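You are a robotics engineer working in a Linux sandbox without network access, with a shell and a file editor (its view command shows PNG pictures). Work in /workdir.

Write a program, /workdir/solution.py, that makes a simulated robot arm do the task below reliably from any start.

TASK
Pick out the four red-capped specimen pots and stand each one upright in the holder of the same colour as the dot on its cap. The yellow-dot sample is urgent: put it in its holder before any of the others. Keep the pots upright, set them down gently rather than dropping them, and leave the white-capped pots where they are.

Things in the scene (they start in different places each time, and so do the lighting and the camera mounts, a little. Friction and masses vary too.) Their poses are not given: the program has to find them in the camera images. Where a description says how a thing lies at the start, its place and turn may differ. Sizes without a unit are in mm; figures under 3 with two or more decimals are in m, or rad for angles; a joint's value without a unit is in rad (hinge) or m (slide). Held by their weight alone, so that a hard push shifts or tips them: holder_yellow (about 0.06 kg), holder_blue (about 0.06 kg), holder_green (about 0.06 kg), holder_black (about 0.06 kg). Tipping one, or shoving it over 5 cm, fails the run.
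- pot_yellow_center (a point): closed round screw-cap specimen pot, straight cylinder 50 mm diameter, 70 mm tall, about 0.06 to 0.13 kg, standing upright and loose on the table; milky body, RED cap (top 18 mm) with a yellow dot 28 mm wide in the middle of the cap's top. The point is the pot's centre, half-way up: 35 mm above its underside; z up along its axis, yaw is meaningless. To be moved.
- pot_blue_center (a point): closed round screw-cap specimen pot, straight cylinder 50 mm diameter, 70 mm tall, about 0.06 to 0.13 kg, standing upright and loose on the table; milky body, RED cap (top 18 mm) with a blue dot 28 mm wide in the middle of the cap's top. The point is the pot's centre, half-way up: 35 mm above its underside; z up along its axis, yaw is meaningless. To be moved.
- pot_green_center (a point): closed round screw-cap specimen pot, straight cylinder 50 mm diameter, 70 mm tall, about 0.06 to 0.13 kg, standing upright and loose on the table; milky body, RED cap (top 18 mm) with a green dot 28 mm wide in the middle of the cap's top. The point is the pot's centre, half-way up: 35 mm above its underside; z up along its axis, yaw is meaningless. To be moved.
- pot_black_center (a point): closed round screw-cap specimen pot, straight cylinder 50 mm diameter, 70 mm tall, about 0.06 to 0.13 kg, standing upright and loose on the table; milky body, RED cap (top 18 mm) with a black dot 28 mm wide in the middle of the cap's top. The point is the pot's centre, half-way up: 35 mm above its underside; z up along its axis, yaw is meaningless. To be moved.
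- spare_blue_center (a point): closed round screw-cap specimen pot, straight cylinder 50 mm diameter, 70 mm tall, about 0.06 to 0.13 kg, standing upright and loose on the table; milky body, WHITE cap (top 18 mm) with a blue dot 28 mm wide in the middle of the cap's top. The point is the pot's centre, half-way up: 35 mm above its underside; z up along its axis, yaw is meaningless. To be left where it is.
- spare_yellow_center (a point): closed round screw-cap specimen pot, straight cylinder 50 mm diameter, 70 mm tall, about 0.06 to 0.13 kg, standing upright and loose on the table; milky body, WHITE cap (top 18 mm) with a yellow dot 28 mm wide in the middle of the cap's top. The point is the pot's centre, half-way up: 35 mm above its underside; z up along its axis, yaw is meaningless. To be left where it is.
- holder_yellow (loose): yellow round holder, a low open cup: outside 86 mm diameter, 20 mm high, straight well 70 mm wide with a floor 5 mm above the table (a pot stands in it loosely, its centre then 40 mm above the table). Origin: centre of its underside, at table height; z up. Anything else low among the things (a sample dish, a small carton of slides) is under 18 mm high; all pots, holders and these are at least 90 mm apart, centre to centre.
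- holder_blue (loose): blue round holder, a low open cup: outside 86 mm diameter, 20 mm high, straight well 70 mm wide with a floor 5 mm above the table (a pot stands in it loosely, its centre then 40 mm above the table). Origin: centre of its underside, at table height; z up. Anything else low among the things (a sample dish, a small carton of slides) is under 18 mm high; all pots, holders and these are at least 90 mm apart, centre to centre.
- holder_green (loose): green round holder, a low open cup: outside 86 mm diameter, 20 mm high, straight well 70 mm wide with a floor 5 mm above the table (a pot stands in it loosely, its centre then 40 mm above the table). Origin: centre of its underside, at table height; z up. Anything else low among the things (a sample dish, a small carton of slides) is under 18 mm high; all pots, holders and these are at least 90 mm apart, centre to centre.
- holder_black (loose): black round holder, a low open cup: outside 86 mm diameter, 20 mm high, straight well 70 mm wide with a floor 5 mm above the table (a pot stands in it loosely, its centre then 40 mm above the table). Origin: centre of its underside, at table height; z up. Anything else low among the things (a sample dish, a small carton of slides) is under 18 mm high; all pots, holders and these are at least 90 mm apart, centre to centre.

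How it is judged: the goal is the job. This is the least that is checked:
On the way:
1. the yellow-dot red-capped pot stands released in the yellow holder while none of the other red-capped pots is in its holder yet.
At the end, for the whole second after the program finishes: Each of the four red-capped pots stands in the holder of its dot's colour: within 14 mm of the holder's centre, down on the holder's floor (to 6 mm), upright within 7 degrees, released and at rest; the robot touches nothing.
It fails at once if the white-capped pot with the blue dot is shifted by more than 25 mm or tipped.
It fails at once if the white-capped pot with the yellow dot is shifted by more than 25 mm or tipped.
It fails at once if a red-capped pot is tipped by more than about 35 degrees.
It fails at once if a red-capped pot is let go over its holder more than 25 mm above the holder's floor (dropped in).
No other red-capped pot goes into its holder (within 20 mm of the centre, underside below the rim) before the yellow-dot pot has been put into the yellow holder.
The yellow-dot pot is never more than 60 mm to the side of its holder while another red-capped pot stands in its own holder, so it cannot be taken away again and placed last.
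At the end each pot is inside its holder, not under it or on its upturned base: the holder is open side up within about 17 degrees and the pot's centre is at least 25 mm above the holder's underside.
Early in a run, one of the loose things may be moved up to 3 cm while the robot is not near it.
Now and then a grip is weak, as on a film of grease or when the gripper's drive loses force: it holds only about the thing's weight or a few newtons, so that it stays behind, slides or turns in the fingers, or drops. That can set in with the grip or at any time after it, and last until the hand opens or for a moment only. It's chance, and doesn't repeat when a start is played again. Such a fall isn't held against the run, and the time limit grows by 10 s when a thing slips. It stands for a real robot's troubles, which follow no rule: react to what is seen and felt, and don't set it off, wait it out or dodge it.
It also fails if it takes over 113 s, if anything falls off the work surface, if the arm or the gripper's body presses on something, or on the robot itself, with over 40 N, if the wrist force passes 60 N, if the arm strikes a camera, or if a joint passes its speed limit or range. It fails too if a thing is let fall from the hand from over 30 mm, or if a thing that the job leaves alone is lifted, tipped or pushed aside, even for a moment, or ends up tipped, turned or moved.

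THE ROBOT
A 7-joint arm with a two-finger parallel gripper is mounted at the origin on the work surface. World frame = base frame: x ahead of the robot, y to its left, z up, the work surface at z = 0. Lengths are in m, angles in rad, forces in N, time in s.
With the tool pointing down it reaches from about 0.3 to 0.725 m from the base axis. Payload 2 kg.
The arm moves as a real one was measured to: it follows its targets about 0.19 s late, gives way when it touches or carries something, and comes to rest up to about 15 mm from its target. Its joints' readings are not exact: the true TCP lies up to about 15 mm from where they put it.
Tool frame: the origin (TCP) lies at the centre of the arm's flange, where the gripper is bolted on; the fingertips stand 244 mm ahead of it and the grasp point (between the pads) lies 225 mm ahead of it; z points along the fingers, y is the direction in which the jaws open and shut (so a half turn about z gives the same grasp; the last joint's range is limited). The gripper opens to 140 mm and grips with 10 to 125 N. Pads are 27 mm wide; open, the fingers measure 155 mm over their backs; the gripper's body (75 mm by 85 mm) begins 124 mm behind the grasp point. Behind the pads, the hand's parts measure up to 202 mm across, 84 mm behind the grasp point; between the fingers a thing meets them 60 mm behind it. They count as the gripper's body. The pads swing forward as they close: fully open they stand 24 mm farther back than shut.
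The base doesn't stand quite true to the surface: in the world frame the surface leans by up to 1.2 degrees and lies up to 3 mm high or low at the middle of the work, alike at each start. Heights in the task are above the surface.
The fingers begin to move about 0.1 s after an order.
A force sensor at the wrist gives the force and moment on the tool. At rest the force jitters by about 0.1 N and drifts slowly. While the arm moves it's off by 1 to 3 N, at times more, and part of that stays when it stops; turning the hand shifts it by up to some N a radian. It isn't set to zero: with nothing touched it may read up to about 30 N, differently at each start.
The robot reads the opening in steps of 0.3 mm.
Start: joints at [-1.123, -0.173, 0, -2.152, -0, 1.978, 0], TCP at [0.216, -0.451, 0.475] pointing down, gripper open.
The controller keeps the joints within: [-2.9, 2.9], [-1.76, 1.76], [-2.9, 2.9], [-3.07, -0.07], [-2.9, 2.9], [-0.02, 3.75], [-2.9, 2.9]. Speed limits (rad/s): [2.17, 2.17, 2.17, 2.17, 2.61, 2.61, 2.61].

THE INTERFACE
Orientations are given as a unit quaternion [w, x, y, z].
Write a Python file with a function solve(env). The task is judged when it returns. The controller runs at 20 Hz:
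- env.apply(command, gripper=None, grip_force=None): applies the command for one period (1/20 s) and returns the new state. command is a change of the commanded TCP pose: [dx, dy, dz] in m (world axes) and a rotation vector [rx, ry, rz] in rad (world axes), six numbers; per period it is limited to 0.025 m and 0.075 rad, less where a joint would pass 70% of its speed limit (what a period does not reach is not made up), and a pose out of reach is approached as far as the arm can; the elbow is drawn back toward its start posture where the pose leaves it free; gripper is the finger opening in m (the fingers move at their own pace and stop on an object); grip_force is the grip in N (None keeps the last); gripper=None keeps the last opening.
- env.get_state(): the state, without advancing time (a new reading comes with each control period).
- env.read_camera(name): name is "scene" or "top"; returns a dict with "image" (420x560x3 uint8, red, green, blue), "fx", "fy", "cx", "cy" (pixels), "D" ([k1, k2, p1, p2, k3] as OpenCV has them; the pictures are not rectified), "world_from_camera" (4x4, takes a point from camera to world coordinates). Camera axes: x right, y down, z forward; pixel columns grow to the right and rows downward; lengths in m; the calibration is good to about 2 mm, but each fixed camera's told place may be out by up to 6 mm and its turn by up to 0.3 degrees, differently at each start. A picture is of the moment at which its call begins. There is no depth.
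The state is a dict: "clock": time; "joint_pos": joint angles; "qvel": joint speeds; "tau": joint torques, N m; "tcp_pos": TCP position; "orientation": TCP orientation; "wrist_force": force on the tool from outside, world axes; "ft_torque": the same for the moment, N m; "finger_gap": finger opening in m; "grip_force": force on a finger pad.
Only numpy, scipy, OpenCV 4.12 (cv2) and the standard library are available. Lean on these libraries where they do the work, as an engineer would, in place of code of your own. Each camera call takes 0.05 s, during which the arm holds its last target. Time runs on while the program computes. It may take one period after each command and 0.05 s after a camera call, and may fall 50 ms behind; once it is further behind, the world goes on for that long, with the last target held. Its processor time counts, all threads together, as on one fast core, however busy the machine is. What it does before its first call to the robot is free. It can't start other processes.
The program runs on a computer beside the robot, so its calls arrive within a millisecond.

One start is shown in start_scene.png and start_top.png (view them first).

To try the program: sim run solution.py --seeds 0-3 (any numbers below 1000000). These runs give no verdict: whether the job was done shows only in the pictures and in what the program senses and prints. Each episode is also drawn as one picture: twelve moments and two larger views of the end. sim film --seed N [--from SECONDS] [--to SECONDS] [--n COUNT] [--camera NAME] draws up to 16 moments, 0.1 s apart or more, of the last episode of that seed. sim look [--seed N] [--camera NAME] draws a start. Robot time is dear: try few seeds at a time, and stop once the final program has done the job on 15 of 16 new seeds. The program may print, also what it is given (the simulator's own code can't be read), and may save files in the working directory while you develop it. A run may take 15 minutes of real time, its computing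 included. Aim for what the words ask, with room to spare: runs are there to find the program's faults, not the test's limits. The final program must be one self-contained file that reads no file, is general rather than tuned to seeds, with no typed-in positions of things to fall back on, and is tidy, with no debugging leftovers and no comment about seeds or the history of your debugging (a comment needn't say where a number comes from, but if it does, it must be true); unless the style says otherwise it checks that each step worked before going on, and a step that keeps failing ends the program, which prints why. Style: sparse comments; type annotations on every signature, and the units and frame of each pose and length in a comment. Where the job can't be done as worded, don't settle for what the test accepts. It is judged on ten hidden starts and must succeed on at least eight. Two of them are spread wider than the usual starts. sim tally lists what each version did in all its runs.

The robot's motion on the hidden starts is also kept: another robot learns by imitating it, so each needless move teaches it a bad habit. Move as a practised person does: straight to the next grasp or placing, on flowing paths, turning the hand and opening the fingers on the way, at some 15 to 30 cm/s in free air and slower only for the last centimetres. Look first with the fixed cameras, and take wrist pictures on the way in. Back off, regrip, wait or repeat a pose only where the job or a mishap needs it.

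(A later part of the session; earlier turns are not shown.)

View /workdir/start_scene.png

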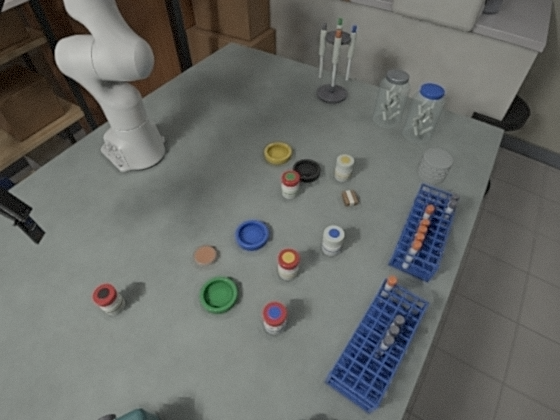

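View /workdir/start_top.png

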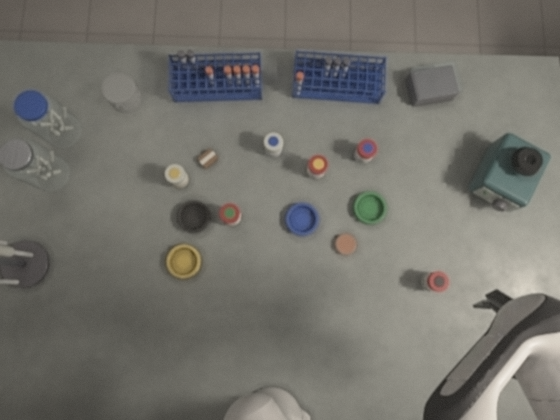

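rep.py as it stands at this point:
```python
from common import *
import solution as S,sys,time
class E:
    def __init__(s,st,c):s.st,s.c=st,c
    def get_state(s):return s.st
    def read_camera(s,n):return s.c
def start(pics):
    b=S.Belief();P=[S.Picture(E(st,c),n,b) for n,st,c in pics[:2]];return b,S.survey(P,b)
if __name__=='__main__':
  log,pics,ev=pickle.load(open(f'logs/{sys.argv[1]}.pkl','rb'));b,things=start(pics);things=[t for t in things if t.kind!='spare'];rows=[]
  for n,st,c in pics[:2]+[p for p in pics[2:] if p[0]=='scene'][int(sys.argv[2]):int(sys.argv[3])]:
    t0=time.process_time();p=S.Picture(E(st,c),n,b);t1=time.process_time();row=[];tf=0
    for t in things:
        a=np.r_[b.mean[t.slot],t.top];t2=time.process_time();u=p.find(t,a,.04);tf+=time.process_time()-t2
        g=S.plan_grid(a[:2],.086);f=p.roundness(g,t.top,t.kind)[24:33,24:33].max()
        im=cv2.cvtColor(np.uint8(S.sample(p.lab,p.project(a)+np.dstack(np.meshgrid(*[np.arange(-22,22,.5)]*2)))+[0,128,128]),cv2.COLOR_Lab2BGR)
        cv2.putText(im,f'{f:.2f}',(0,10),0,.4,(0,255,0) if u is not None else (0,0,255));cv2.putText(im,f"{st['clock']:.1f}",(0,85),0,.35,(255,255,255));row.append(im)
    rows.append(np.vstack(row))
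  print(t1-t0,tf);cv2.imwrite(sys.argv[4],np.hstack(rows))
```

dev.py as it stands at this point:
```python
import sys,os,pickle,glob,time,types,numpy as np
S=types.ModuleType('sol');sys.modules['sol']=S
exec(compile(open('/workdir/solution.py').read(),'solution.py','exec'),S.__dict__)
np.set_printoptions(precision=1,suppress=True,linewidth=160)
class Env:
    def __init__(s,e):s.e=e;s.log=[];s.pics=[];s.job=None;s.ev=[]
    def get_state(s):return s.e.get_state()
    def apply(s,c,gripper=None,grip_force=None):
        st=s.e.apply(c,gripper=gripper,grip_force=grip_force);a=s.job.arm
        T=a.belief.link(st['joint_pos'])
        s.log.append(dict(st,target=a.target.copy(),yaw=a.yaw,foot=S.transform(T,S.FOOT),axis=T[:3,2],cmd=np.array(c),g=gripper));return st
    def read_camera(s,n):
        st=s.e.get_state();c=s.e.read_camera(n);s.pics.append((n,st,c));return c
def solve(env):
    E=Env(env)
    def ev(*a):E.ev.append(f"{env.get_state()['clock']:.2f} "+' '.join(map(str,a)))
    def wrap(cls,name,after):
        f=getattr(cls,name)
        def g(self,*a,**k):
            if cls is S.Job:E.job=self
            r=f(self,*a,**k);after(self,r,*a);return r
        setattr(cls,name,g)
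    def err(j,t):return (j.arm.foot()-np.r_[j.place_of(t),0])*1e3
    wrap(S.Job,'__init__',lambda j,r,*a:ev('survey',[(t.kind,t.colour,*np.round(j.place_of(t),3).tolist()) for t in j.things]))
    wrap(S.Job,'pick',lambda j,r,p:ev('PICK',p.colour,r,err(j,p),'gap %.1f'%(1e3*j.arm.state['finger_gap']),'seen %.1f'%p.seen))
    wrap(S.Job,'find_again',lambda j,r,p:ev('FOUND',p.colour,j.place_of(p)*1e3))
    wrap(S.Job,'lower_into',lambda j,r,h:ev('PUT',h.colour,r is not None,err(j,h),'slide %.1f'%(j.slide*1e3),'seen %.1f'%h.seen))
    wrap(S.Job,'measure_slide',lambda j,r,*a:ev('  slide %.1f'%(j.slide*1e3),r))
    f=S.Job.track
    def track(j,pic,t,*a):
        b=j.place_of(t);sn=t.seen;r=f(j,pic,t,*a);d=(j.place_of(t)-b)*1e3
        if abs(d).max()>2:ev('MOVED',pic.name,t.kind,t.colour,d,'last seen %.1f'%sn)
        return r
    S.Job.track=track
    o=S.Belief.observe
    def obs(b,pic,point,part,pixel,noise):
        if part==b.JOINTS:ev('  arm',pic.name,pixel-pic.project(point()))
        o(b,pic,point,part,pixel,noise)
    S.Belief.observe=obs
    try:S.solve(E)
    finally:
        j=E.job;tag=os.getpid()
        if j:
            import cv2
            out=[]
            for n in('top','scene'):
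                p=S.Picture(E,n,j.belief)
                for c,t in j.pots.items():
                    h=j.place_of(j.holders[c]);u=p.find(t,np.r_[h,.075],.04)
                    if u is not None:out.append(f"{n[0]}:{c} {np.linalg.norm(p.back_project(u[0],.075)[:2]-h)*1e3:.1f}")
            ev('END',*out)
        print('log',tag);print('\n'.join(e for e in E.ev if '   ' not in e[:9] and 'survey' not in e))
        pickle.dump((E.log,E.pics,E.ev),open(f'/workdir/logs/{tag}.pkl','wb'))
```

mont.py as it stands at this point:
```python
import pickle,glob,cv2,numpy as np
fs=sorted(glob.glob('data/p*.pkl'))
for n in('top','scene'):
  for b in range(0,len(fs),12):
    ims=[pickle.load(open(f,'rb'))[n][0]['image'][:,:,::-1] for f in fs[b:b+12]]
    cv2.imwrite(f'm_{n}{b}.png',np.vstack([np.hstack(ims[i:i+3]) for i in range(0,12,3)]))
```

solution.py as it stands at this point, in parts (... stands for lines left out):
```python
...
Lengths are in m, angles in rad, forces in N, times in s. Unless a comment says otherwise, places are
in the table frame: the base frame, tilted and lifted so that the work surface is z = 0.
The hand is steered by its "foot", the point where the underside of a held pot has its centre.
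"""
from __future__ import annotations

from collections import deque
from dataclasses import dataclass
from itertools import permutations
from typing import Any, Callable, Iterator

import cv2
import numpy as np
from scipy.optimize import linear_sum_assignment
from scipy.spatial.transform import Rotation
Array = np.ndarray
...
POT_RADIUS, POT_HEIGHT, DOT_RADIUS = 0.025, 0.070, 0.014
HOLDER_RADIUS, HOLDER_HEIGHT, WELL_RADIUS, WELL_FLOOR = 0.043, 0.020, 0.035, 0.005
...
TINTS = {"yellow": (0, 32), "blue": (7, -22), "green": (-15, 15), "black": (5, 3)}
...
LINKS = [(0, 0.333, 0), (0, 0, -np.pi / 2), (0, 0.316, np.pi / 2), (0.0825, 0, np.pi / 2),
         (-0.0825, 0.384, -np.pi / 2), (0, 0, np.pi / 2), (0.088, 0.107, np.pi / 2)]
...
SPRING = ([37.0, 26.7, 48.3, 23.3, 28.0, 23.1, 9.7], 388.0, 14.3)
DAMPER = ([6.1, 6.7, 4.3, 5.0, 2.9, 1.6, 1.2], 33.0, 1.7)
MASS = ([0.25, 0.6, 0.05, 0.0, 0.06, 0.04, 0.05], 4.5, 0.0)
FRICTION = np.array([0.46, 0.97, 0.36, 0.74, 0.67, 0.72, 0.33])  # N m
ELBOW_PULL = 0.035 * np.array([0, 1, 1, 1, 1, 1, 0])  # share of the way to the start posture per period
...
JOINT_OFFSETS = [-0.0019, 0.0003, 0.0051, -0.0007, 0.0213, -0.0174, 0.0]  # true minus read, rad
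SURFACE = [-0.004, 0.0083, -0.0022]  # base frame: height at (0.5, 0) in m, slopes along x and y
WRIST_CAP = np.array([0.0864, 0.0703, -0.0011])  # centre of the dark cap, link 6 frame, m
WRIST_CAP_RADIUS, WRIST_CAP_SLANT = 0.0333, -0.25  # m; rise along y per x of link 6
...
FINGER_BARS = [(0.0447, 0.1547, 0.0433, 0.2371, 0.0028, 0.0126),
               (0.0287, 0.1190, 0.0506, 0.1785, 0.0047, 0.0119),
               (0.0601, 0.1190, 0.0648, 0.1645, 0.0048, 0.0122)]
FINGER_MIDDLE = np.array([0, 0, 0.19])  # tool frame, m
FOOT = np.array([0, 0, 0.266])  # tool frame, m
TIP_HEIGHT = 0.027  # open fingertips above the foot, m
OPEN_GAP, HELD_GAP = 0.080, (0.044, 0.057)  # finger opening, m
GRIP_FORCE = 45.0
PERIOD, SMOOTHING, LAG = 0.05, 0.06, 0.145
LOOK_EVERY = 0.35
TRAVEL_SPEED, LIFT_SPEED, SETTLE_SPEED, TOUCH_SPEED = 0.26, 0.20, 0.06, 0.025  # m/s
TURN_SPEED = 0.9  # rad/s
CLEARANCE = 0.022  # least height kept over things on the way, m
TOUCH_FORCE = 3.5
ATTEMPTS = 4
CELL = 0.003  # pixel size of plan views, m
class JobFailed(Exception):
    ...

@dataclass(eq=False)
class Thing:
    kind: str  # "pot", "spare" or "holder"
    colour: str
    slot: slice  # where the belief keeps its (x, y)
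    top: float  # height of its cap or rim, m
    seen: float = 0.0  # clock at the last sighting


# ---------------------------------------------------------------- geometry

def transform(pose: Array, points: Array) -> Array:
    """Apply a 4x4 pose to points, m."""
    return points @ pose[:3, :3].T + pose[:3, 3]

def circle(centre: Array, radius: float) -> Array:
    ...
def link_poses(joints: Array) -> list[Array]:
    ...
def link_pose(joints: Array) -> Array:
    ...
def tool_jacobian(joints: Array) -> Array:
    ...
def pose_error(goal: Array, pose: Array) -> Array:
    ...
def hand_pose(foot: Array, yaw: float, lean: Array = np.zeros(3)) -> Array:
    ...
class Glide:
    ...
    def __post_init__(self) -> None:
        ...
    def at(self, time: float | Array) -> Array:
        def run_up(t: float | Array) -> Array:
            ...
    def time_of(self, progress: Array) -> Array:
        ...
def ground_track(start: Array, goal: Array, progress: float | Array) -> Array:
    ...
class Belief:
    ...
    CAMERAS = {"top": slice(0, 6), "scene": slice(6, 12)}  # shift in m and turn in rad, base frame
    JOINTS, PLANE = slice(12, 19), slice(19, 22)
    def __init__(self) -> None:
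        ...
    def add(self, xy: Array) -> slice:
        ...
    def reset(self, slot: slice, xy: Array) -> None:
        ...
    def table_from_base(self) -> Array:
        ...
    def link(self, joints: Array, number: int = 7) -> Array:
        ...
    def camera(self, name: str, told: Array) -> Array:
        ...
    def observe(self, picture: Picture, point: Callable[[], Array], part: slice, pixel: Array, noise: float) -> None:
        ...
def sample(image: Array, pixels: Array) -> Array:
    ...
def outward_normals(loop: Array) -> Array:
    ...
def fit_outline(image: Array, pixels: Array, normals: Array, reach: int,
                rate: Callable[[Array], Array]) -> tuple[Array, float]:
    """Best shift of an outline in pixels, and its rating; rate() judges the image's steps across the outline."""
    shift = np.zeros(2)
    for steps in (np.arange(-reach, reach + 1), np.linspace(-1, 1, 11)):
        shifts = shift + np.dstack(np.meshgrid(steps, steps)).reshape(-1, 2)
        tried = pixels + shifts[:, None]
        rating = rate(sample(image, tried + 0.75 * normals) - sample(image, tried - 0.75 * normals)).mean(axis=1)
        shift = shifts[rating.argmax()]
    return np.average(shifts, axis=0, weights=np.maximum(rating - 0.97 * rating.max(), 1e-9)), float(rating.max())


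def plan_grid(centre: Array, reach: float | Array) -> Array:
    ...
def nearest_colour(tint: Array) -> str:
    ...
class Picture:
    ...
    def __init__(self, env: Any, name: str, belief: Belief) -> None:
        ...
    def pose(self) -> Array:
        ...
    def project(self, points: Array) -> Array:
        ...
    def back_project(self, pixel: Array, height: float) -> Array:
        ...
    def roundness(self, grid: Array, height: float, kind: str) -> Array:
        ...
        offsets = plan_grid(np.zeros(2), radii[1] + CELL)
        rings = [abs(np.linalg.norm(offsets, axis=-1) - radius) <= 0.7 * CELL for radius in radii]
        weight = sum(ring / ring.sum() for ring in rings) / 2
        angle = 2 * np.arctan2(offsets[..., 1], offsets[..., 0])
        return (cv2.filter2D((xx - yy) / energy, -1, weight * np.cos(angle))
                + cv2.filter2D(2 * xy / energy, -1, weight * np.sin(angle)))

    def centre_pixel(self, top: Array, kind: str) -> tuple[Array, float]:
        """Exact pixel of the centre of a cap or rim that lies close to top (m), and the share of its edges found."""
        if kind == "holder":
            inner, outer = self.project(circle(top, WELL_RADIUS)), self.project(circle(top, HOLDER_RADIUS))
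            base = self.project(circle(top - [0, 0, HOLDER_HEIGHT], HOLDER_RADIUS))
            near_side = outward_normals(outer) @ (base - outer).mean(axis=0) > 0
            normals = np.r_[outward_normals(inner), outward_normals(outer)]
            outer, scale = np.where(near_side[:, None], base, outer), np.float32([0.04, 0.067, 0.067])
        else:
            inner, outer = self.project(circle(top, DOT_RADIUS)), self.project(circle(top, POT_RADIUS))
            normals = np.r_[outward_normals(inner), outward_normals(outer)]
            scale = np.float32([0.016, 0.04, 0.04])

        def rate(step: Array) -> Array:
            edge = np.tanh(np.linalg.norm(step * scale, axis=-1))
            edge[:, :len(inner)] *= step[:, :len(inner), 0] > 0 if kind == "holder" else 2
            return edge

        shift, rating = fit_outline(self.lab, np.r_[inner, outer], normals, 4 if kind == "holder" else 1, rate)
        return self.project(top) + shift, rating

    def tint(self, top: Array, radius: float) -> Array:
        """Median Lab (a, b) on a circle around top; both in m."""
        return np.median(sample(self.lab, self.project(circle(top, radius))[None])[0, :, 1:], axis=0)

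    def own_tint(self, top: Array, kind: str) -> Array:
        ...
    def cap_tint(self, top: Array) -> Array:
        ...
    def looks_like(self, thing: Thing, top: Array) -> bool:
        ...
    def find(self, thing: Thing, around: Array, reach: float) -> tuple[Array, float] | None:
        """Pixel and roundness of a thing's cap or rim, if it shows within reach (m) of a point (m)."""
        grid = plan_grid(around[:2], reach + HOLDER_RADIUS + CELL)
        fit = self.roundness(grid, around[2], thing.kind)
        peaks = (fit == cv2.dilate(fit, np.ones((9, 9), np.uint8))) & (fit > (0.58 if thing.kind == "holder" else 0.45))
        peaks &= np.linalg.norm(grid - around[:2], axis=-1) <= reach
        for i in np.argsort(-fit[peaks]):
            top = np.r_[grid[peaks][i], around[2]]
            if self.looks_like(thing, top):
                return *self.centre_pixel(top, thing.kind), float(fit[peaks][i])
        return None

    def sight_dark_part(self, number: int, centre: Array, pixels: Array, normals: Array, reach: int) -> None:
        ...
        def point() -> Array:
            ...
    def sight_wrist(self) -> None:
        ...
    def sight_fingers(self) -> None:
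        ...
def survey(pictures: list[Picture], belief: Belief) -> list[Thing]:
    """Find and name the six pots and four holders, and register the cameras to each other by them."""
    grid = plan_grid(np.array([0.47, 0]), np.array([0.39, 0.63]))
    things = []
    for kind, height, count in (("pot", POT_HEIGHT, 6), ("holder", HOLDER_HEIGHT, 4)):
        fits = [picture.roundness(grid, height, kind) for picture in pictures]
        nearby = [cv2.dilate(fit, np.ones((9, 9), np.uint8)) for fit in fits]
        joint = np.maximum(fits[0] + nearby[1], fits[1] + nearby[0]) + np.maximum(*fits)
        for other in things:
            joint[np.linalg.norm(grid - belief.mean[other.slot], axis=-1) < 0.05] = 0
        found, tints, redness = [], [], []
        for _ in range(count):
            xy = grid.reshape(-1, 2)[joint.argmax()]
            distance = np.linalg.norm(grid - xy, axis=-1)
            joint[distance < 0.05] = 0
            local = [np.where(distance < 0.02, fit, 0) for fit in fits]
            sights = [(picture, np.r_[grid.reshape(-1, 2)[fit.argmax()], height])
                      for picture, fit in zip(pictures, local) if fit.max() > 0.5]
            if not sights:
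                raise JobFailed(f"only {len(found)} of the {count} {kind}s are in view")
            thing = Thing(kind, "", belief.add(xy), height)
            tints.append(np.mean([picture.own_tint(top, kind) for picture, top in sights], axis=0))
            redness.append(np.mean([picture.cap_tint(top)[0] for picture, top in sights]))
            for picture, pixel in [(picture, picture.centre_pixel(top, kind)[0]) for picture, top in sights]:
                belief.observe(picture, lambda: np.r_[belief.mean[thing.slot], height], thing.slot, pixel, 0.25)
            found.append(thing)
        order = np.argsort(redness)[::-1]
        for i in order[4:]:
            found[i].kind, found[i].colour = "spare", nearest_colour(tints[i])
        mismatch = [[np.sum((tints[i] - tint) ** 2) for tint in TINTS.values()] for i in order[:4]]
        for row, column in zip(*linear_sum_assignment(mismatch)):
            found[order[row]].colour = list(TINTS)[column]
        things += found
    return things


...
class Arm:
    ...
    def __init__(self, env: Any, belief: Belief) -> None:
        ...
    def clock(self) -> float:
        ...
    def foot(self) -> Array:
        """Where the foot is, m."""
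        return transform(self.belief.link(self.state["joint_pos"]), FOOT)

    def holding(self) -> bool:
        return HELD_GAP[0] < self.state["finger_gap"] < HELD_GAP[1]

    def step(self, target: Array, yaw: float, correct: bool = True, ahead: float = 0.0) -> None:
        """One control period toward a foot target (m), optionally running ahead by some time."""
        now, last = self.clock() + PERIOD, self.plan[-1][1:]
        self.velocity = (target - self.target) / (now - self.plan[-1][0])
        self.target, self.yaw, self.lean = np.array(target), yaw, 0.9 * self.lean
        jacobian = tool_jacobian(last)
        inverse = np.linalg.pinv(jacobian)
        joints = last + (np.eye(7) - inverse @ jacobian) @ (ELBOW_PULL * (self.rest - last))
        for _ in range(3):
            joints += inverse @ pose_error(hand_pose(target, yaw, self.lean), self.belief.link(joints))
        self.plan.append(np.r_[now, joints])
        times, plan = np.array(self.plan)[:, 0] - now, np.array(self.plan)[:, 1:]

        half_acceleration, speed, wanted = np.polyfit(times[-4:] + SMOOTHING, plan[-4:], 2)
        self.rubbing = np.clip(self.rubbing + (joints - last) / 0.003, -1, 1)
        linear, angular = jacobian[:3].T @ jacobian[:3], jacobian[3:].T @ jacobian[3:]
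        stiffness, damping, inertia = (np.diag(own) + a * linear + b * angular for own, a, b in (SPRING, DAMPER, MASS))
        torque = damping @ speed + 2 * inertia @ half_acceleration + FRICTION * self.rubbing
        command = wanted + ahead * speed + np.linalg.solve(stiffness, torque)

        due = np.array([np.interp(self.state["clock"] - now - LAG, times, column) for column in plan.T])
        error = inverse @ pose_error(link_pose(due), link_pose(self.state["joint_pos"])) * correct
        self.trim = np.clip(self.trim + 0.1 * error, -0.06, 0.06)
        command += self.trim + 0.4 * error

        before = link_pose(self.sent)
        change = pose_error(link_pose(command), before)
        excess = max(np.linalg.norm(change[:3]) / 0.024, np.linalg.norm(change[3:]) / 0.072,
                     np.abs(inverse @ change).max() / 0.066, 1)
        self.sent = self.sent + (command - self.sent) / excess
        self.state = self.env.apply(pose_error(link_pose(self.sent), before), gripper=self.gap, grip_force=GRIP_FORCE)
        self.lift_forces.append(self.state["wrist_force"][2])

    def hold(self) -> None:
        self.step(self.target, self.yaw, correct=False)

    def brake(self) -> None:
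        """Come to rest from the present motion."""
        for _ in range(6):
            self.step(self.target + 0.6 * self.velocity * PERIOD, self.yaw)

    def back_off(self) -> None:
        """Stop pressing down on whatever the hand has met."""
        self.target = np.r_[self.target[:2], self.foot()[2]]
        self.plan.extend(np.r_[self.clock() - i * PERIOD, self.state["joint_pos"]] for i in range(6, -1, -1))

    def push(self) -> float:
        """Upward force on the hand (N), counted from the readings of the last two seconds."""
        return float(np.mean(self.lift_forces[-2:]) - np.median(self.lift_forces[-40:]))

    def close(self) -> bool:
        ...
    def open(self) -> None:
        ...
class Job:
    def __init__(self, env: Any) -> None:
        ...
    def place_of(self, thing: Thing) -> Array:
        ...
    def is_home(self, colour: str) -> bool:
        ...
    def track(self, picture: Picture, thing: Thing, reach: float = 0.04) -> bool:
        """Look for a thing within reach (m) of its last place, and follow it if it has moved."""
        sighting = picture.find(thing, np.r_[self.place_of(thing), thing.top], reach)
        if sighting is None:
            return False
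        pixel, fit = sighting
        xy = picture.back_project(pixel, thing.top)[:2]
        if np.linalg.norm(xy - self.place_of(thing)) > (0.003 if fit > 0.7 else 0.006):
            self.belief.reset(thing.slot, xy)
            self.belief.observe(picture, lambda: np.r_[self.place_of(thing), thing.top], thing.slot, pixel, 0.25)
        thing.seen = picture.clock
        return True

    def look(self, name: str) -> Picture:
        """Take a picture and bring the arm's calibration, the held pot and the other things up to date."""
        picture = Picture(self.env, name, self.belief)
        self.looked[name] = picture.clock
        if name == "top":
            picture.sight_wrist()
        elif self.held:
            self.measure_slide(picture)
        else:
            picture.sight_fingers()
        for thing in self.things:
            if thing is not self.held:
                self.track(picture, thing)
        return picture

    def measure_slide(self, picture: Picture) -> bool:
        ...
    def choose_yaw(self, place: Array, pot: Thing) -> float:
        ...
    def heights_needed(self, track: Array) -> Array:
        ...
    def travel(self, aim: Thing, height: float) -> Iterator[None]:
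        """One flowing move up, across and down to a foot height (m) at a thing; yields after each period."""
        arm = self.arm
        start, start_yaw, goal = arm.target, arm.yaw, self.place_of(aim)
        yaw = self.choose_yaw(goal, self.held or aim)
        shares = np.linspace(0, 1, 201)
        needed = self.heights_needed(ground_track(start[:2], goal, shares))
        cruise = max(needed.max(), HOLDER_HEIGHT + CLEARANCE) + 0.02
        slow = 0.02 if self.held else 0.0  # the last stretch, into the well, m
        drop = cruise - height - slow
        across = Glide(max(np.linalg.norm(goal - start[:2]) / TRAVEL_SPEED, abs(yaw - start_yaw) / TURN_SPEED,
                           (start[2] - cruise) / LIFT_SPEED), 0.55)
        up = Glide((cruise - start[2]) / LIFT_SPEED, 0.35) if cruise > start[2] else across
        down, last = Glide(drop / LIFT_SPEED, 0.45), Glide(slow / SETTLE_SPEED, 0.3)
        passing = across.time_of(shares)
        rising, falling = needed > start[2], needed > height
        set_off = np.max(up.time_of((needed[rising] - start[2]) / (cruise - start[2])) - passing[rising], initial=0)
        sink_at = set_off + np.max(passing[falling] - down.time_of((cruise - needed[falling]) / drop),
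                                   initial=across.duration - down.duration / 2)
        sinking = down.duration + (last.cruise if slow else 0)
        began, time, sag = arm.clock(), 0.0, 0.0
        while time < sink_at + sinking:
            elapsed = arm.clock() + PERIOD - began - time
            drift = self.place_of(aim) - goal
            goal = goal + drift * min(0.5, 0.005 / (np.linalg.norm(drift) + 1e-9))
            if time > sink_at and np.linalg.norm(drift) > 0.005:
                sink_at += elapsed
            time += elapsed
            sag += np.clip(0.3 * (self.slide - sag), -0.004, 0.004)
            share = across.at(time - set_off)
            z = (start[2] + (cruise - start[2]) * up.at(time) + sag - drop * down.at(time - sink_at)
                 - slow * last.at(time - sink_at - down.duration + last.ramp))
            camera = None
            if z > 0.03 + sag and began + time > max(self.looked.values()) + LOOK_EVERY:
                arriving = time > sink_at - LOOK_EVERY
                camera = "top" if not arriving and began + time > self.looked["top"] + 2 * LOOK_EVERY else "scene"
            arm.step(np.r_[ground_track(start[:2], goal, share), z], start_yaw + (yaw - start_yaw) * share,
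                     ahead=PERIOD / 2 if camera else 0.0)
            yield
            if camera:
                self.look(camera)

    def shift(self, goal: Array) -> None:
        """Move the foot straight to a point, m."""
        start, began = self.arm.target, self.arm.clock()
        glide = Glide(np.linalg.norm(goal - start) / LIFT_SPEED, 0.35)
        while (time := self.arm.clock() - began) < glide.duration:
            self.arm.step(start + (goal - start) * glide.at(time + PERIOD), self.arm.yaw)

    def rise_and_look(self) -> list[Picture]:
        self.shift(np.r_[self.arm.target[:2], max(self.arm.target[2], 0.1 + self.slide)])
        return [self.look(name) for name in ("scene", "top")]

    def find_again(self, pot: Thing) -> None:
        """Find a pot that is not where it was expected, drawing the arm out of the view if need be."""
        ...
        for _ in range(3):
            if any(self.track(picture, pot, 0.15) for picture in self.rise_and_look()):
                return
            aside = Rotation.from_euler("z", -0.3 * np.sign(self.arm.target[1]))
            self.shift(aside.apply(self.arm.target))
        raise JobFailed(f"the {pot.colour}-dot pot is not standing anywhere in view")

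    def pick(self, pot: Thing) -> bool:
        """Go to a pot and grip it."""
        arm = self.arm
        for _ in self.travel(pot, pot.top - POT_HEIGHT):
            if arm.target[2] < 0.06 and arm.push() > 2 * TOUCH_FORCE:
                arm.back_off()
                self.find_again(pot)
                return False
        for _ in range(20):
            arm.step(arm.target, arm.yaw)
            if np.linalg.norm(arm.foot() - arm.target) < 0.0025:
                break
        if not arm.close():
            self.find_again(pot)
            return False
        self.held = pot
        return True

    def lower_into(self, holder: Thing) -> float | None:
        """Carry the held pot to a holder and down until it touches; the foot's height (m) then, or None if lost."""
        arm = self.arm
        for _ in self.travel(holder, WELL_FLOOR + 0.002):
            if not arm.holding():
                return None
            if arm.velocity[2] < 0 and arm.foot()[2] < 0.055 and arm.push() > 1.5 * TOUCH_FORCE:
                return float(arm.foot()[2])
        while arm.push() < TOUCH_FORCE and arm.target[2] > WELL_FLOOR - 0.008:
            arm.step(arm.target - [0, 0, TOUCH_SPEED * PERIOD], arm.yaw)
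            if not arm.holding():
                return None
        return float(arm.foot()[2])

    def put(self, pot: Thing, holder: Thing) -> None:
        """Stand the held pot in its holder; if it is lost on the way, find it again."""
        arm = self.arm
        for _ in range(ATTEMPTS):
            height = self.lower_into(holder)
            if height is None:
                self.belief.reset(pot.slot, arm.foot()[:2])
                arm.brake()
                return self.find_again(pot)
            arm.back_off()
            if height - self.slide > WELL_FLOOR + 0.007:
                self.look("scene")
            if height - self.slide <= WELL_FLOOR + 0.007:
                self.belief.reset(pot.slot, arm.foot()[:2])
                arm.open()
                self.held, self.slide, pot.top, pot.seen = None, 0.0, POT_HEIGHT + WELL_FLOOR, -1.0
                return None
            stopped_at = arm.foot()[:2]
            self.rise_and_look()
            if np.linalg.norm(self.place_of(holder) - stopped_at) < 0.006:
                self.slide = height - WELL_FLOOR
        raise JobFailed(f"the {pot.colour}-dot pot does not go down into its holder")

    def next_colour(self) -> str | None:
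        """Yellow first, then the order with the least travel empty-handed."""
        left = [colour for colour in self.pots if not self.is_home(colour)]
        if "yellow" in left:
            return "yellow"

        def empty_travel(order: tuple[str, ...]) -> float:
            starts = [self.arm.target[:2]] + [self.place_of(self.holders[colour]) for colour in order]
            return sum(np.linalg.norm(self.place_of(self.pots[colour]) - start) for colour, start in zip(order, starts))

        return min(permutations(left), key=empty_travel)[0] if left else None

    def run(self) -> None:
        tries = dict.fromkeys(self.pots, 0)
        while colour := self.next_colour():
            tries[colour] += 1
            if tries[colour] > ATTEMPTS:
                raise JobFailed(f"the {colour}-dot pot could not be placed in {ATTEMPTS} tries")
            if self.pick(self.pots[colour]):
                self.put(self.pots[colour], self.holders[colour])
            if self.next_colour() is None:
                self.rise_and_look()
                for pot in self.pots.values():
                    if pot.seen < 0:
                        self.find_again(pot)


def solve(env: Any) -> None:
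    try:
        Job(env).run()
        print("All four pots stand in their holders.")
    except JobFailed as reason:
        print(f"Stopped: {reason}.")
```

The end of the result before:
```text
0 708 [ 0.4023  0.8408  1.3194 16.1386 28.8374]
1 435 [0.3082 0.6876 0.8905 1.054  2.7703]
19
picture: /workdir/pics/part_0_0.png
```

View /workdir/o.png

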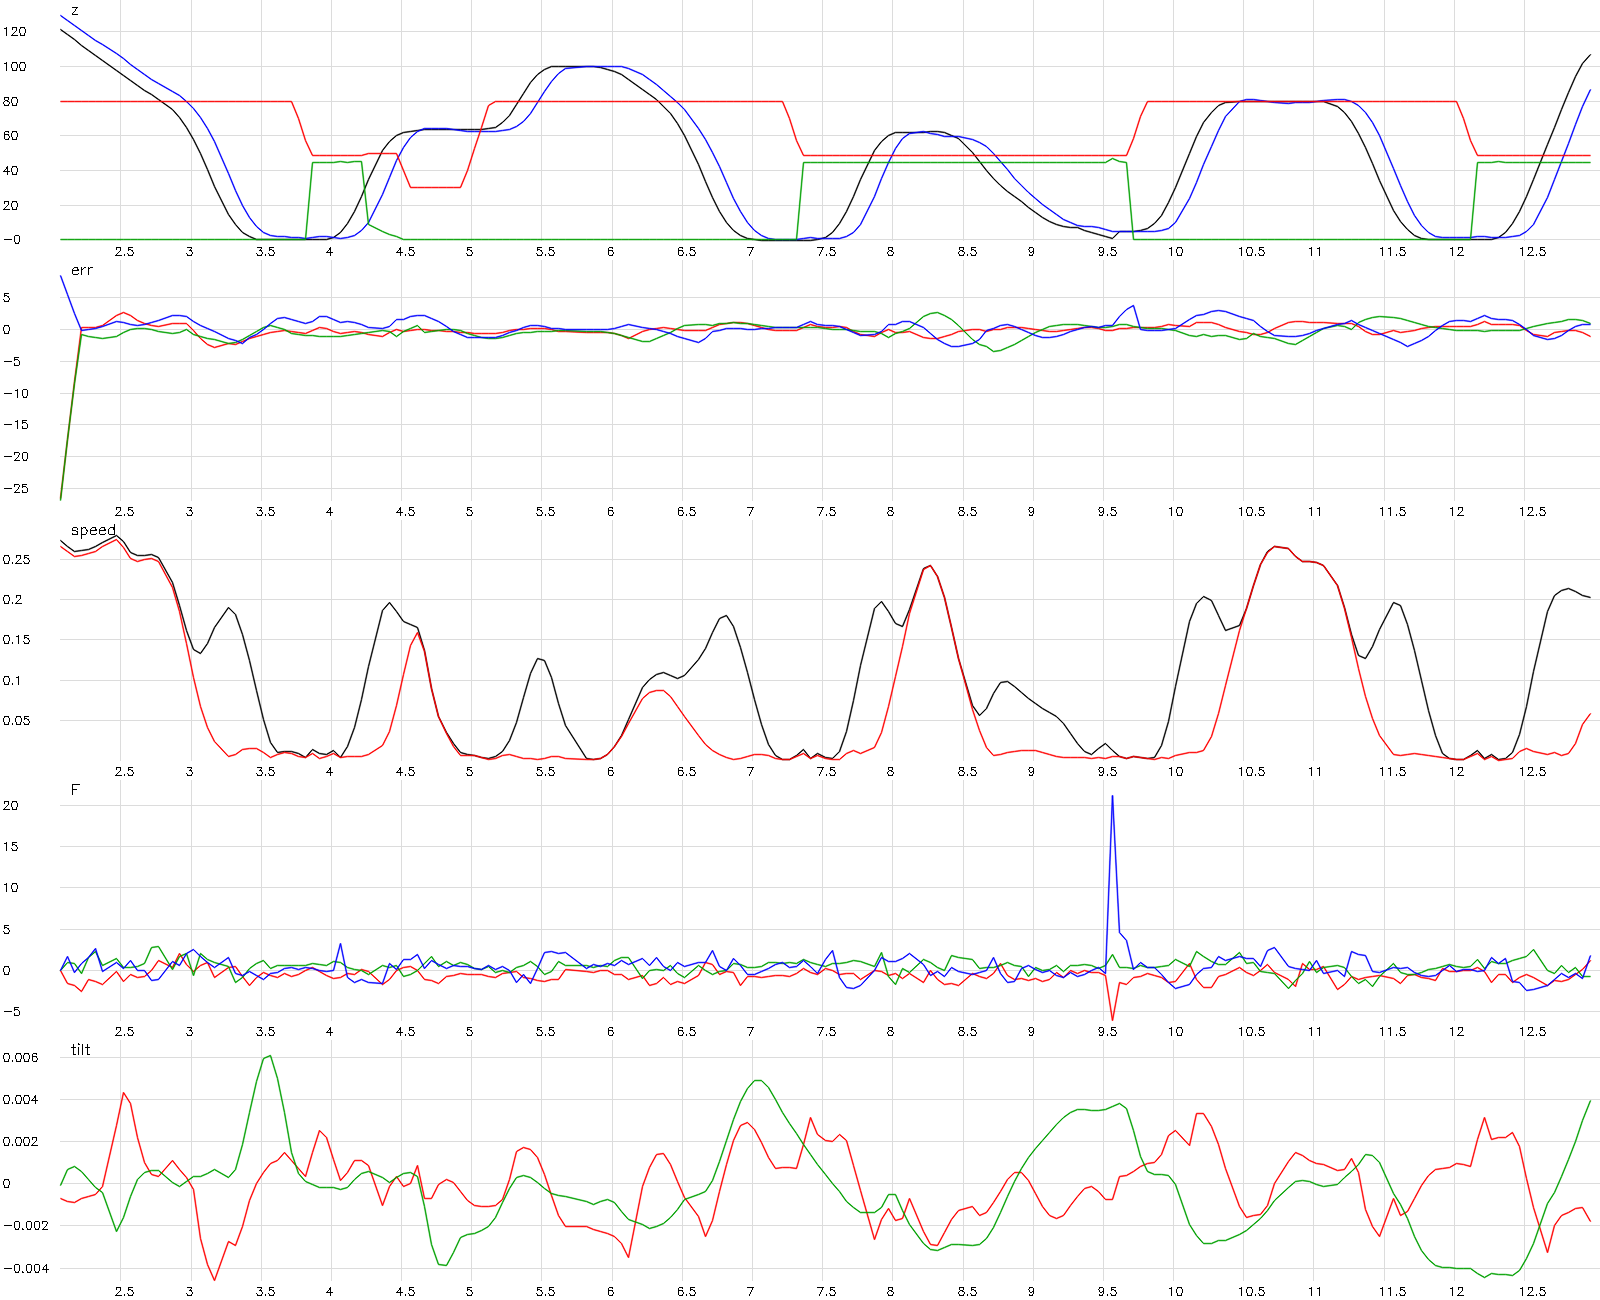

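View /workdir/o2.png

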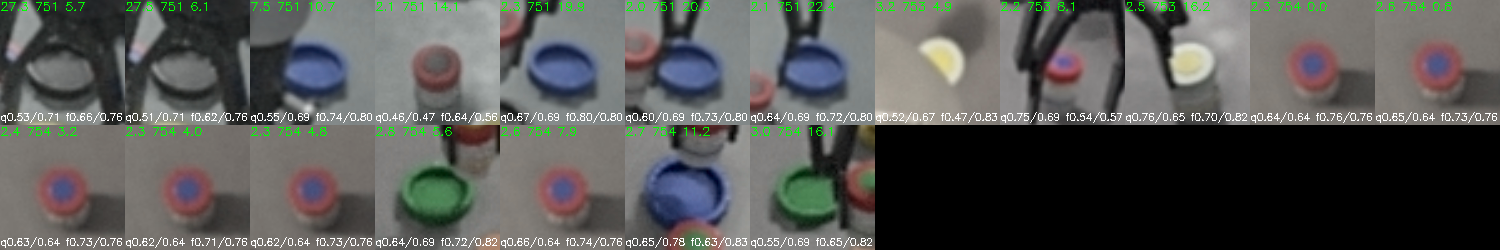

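```bash
cd /workdir; python3 - <<'E'
s=open('solution.py').read()
def rep(a,b):
    global s
    assert a in s,a
    s=s.replace(a,b)
rep('''kind: str) -> tuple[Array, float]:
        """Exact pixel of the centre of a cap or rim that lies close to top (m), and the share of its edges found."""''','''kind: str, refine: bool = True) -> tuple[Array, float]:
        """Pixel of the centre of a cap or rim that lies close to top (m), and how clearly its edges show there."""''')
rep('''        shift, rating = fit_outline(self.lab, np.r_[inner, outer], normals, 4 if kind == "holder" else 1, rate)
''','''        reach = 4 if kind == "holder" else 1
        shift, rating = fit_outline(self.lab, np.r_[inner, outer], normals, reach * refine, rate)
''')
rep('''    for steps in (np.arange(-reach, reach + 1), np.linspace(-1, 1, 11)):''','''    for steps in (np.arange(-reach, reach + 1), np.linspace(-1, 1, 11) * (1 if reach else 0.4)):''')
rep("return *self.centre_pixel(top, thing.kind), float(fit[peaks][i])","return self.centre_pixel(top, thing.kind)")
rep("Pixel and roundness of a thing's cap or rim,","Pixel and clearness of a thing's cap or rim,")
rep('''            for picture, pixel in [(picture, picture.centre_pixel(top, kind)[0]) for picture, top in sights]:
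''','''            for picture, (pixel, clearness) in [(picture, picture.centre_pixel(top, kind)) for picture, top in sights]:
                thing.clearness[picture.name] = clearness
''')
rep("    seen: float = 0.0  # clock at the last sighting\n","    seen: float = 0.0  # clock at the last sighting\n    clearness: dict[str, float] = field(default_factory=dict)  # of its edges in each camera's first picture\n")
rep("import dataclass","import dataclass, field")
a=s.index("        sighting = picture.find(thing, np.r_");b=s.index("            self.belief.reset(thing.slot, xy)")
s=s[:a]+'''        top = np.r_[self.place_of(thing), thing.top]
        sighting = picture.find(thing, top, reach)
        if sighting is None:
            return False
        pixel, clearness = sighting
        xy = picture.back_project(pixel, thing.top)[:2]
        if np.linalg.norm(xy - top[:2]) > 0.003 and picture.centre_pixel(top, thing.kind, False)[1] < 0.8 * clearness:
            if clearness < (0.83 if thing.kind == "holder" else 0.7) * thing.clearness.get(picture.name, 0.6):
                return False
'''+s[b:]
rep('''    def step(self, target''','''    def grip_is_weak(self) -> bool:
        return self.state["grip_force"] < GRIP_FORCE / 3

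    def step(self, target''')
rep('''    def back_off(self) -> None:
        """Stop pressing down on whatever the hand has met."""
        self.target = np.r_[self.target[:2], self.foot()[2]]
''','''    def halt(self) -> None:
        """Drop the rest of the motion and stay where the hand is."""
        self.target = self.foot()
''')
rep("arm.back_off()","arm.halt()")
rep("Glide((cruise - start[2]) / LIFT_SPEED, 0.35)","Glide((cruise - start[2]) / LIFT_SPEED, 0.4)")
a=s.index("    def shift(self");b=s.index("    def rise_and_look")
s=s[:a]+'''    def shift(self, goal: Array, speed: float = LIFT_SPEED, until: Callable[[], bool] = lambda: False) -> None:
        """Move the foot straight to a point (m), or until told to stop."""
        start, began = self.arm.target, self.arm.clock()
        glide = Glide(np.linalg.norm(goal - start) / speed, 0.35)
        while (time := self.arm.clock() - began) < glide.duration:
            self.arm.step(start + (goal - start) * glide.at(time + PERIOD), self.arm.yaw)
            if until():
                return self.arm.halt()

'''+s[b:]
a=s.index("    def pick(self");b=s.index("    def next_colour")
s=s[:a]+'''    def pick(self, pot: Thing) -> bool:
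        """Go to a pot and grip it."""
        arm = self.arm
        stand = np.r_[self.place_of(pot), pot.top - POT_HEIGHT]
        if np.linalg.norm((stand - arm.target)[:2]) < 0.01 and arm.target[2] < 0.04:
            self.shift(stand, SETTLE_SPEED)
        else:
            for _ in self.travel(pot, stand[2]):
                if arm.velocity[2] < 0 and arm.target[2] < 0.06 and arm.push() > 2 * TOUCH_FORCE:
                    arm.halt()
                    self.find_again(pot)
                    return False
                if pot.colour != "yellow" and not self.is_home("yellow"):
                    arm.brake()
                    return False
        for _ in range(20):
            arm.step(arm.target, arm.yaw)
            if np.linalg.norm(arm.foot() - arm.target) < 0.0025:
                break
        if not arm.close():
            self.find_again(pot)
            return False
        self.held = pot
        return True

    def let_go(self, floor: float) -> None:
        """Release the held pot, which stands on a floor of this height (m)."""
        pot = self.held
        self.belief.reset(pot.slot, self.arm.foot()[:2])
        self.arm.open()
        self.held, self.slide, pot.top, pot.seen = None, 0.0, floor + POT_HEIGHT, -1.0

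    def set_back(self, pot: Thing) -> None:
        """Return a pot that slips as it is lifted to where it stood, to be gripped afresh."""
        arm, floor = self.arm, pot.top - POT_HEIGHT
        arm.halt()
        self.shift(np.r_[self.place_of(pot), floor], SETTLE_SPEED,
                   until=lambda: not arm.holding() or arm.push() > 1.5 * TOUCH_FORCE)
        if not arm.holding():
            return self.find_again(pot)
        self.let_go(floor)
        self.look("scene")

    def lower_into(self, pot: Thing, holder: Thing) -> bool:
        """Carry the held pot to a holder and down until it touches. After a slip, False, with the pot located anew."""
        arm = self.arm
        for _ in self.travel(holder, WELL_FLOOR):
            foot = arm.foot()
            if not arm.holding():
                break
            if arm.grip_is_weak() and arm.velocity[2] >= 0 and np.linalg.norm(foot[:2] - self.place_of(pot)) < 0.006:
                self.set_back(pot)
                return False
            if arm.velocity[2] < -0.01 and foot[2] < 0.055 and arm.push() > 1.5 * TOUCH_FORCE:
                return True
            if arm.velocity[2] < -0.01 and arm.target[2] < WELL_FLOOR + self.slide + 0.005:
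                break
        while arm.holding() and arm.push() < TOUCH_FORCE and arm.foot()[2] > WELL_FLOOR - 0.004:
            if arm.target[2] < WELL_FLOOR - 0.02:
                break
            arm.step(arm.target - [0, 0, TOUCH_SPEED * PERIOD], arm.yaw)
        if arm.holding():
            return True
        self.belief.reset(pot.slot, arm.foot()[:2])
        arm.brake()
        self.find_again(pot)
        return False

    def put(self, pot: Thing, holder: Thing) -> None:
        """Stand the held pot in its holder, letting go only when it is down on the floor of the well."""
        for _ in range(ATTEMPTS):
            if not self.lower_into(pot, holder):
                return
            self.arm.halt()
            foot = self.arm.foot()
            if foot[2] - self.slide > WELL_FLOOR + 0.007:
                self.look("scene")
            if foot[2] - self.slide <= WELL_FLOOR + 0.007:
                return self.let_go(WELL_FLOOR)
            self.rise_and_look()
            if np.linalg.norm(self.place_of(holder) - foot[:2]) < 0.006:
                self.slide = foot[2] - WELL_FLOOR
        raise JobFailed(f"the {pot.colour}-dot pot does not go down into its holder")

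'''+s[b:]
rep('''            if thing is not self.held:
                self.track''','''            filled = thing.kind == "holder" and self.is_home(thing.colour)
            if thing is not self.held and not (filled and name == "scene"):
                self.track''')
open('solution.py','w').write(s)
s=open('dev.py').read()
rep("lambda j,r,h:ev('PUT',h.colour,r is not None,","lambda j,r,p,h:ev('PUT',h.colour,r,")
rep("        T=a.belief","        w=st['grip_force']<25 and s.job.held is not None and gripper<.04\n        if w and not getattr(s,'w',0):s.ev.append(f\"{st['clock']:.2f} WEAK {st['grip_force']:.1f} z={a.foot()[2]*1e3:.0f} v={a.velocity*100}\")\n        s.w=w\n        T=a.belief")
open('dev.py','w').write(s)
E
cat > st.py <<'E'
from rep import *
for f in sorted(glob.glob('data/p*.pkl')):
    d=pickle.load(open(f,'rb'));pics=[(n,d['state'],d[n][0]) for n in('top','scene')];b,things=start(pics);o=[]
    for n,st,c in pics:
        p=S.Picture(E(st,c),n,b)
        for t in things:
            a=np.r_[b.mean[t.slot],t.top];u=p.find(t,a,.04)
            e=None if u is None else np.linalg.norm(p.back_project(u[0],t.top)-a)*1e3
            if e is None or e>1 or n not in t.clearness:o.append((n,t.kind,t.colour,e and round(float(e),1),n in t.clearness))
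    print(f[5:8],o)
E
python3 st.py
```

```text
p00 [('scene', 'pot', 'green', 1.2, True)]
p01 [('top', 'pot', 'black', 1.1, True), ('top', 'spare', 'yellow', 1.2, True), ('top', 'pot', 'green', 1.1, True)]
p02 []
p03 [('top', 'pot', 'green', 1.9, True), ('top', 'pot', 'blue', 2.4, True), ('scene', 'pot', 'blue', 1.3, True)]
p04 []
p05 [('scene', 'holder', 'black', 1.1, True)]
p06 []
p07 [('scene', 'holder', 'black', 1.1, True)]
p08 [('scene', 'pot', 'green', 1.0, True)]
p09 [('top', 'pot', 'yellow', 1.7, True), ('top', 'pot', 'green', 1.7, True), ('top', 'pot', 'black', 2.9, True), ('top', 'pot', 'blue', 1.8, True), ('top', 'holder', 'blue', 1.2, True), ('scene', 'spare', 'yellow', 1.6, True), ('scene', 'pot', 'black', 2.5, True), ('scene', 'holder', 'black', 1.1, True)]
p10 []
p11 []
p12 [('top', 'pot', 'blue', 1.1, True)]
p13 []
p14 [('scene', 'pot', 'black', None, True)]
p15 []
p16 []
p17 [('top', 'pot', 'black', 1.1, True), ('top', 'pot', 'green', 1.2, True), ('top', 'pot', 'blue', 1.4, True)]
p18 []
p19 [('scene', 'pot', 'black', None, True)]
p20 []
p21 [('top', 'holder', 'blue', None, True)]
p22 []
p23 []
```

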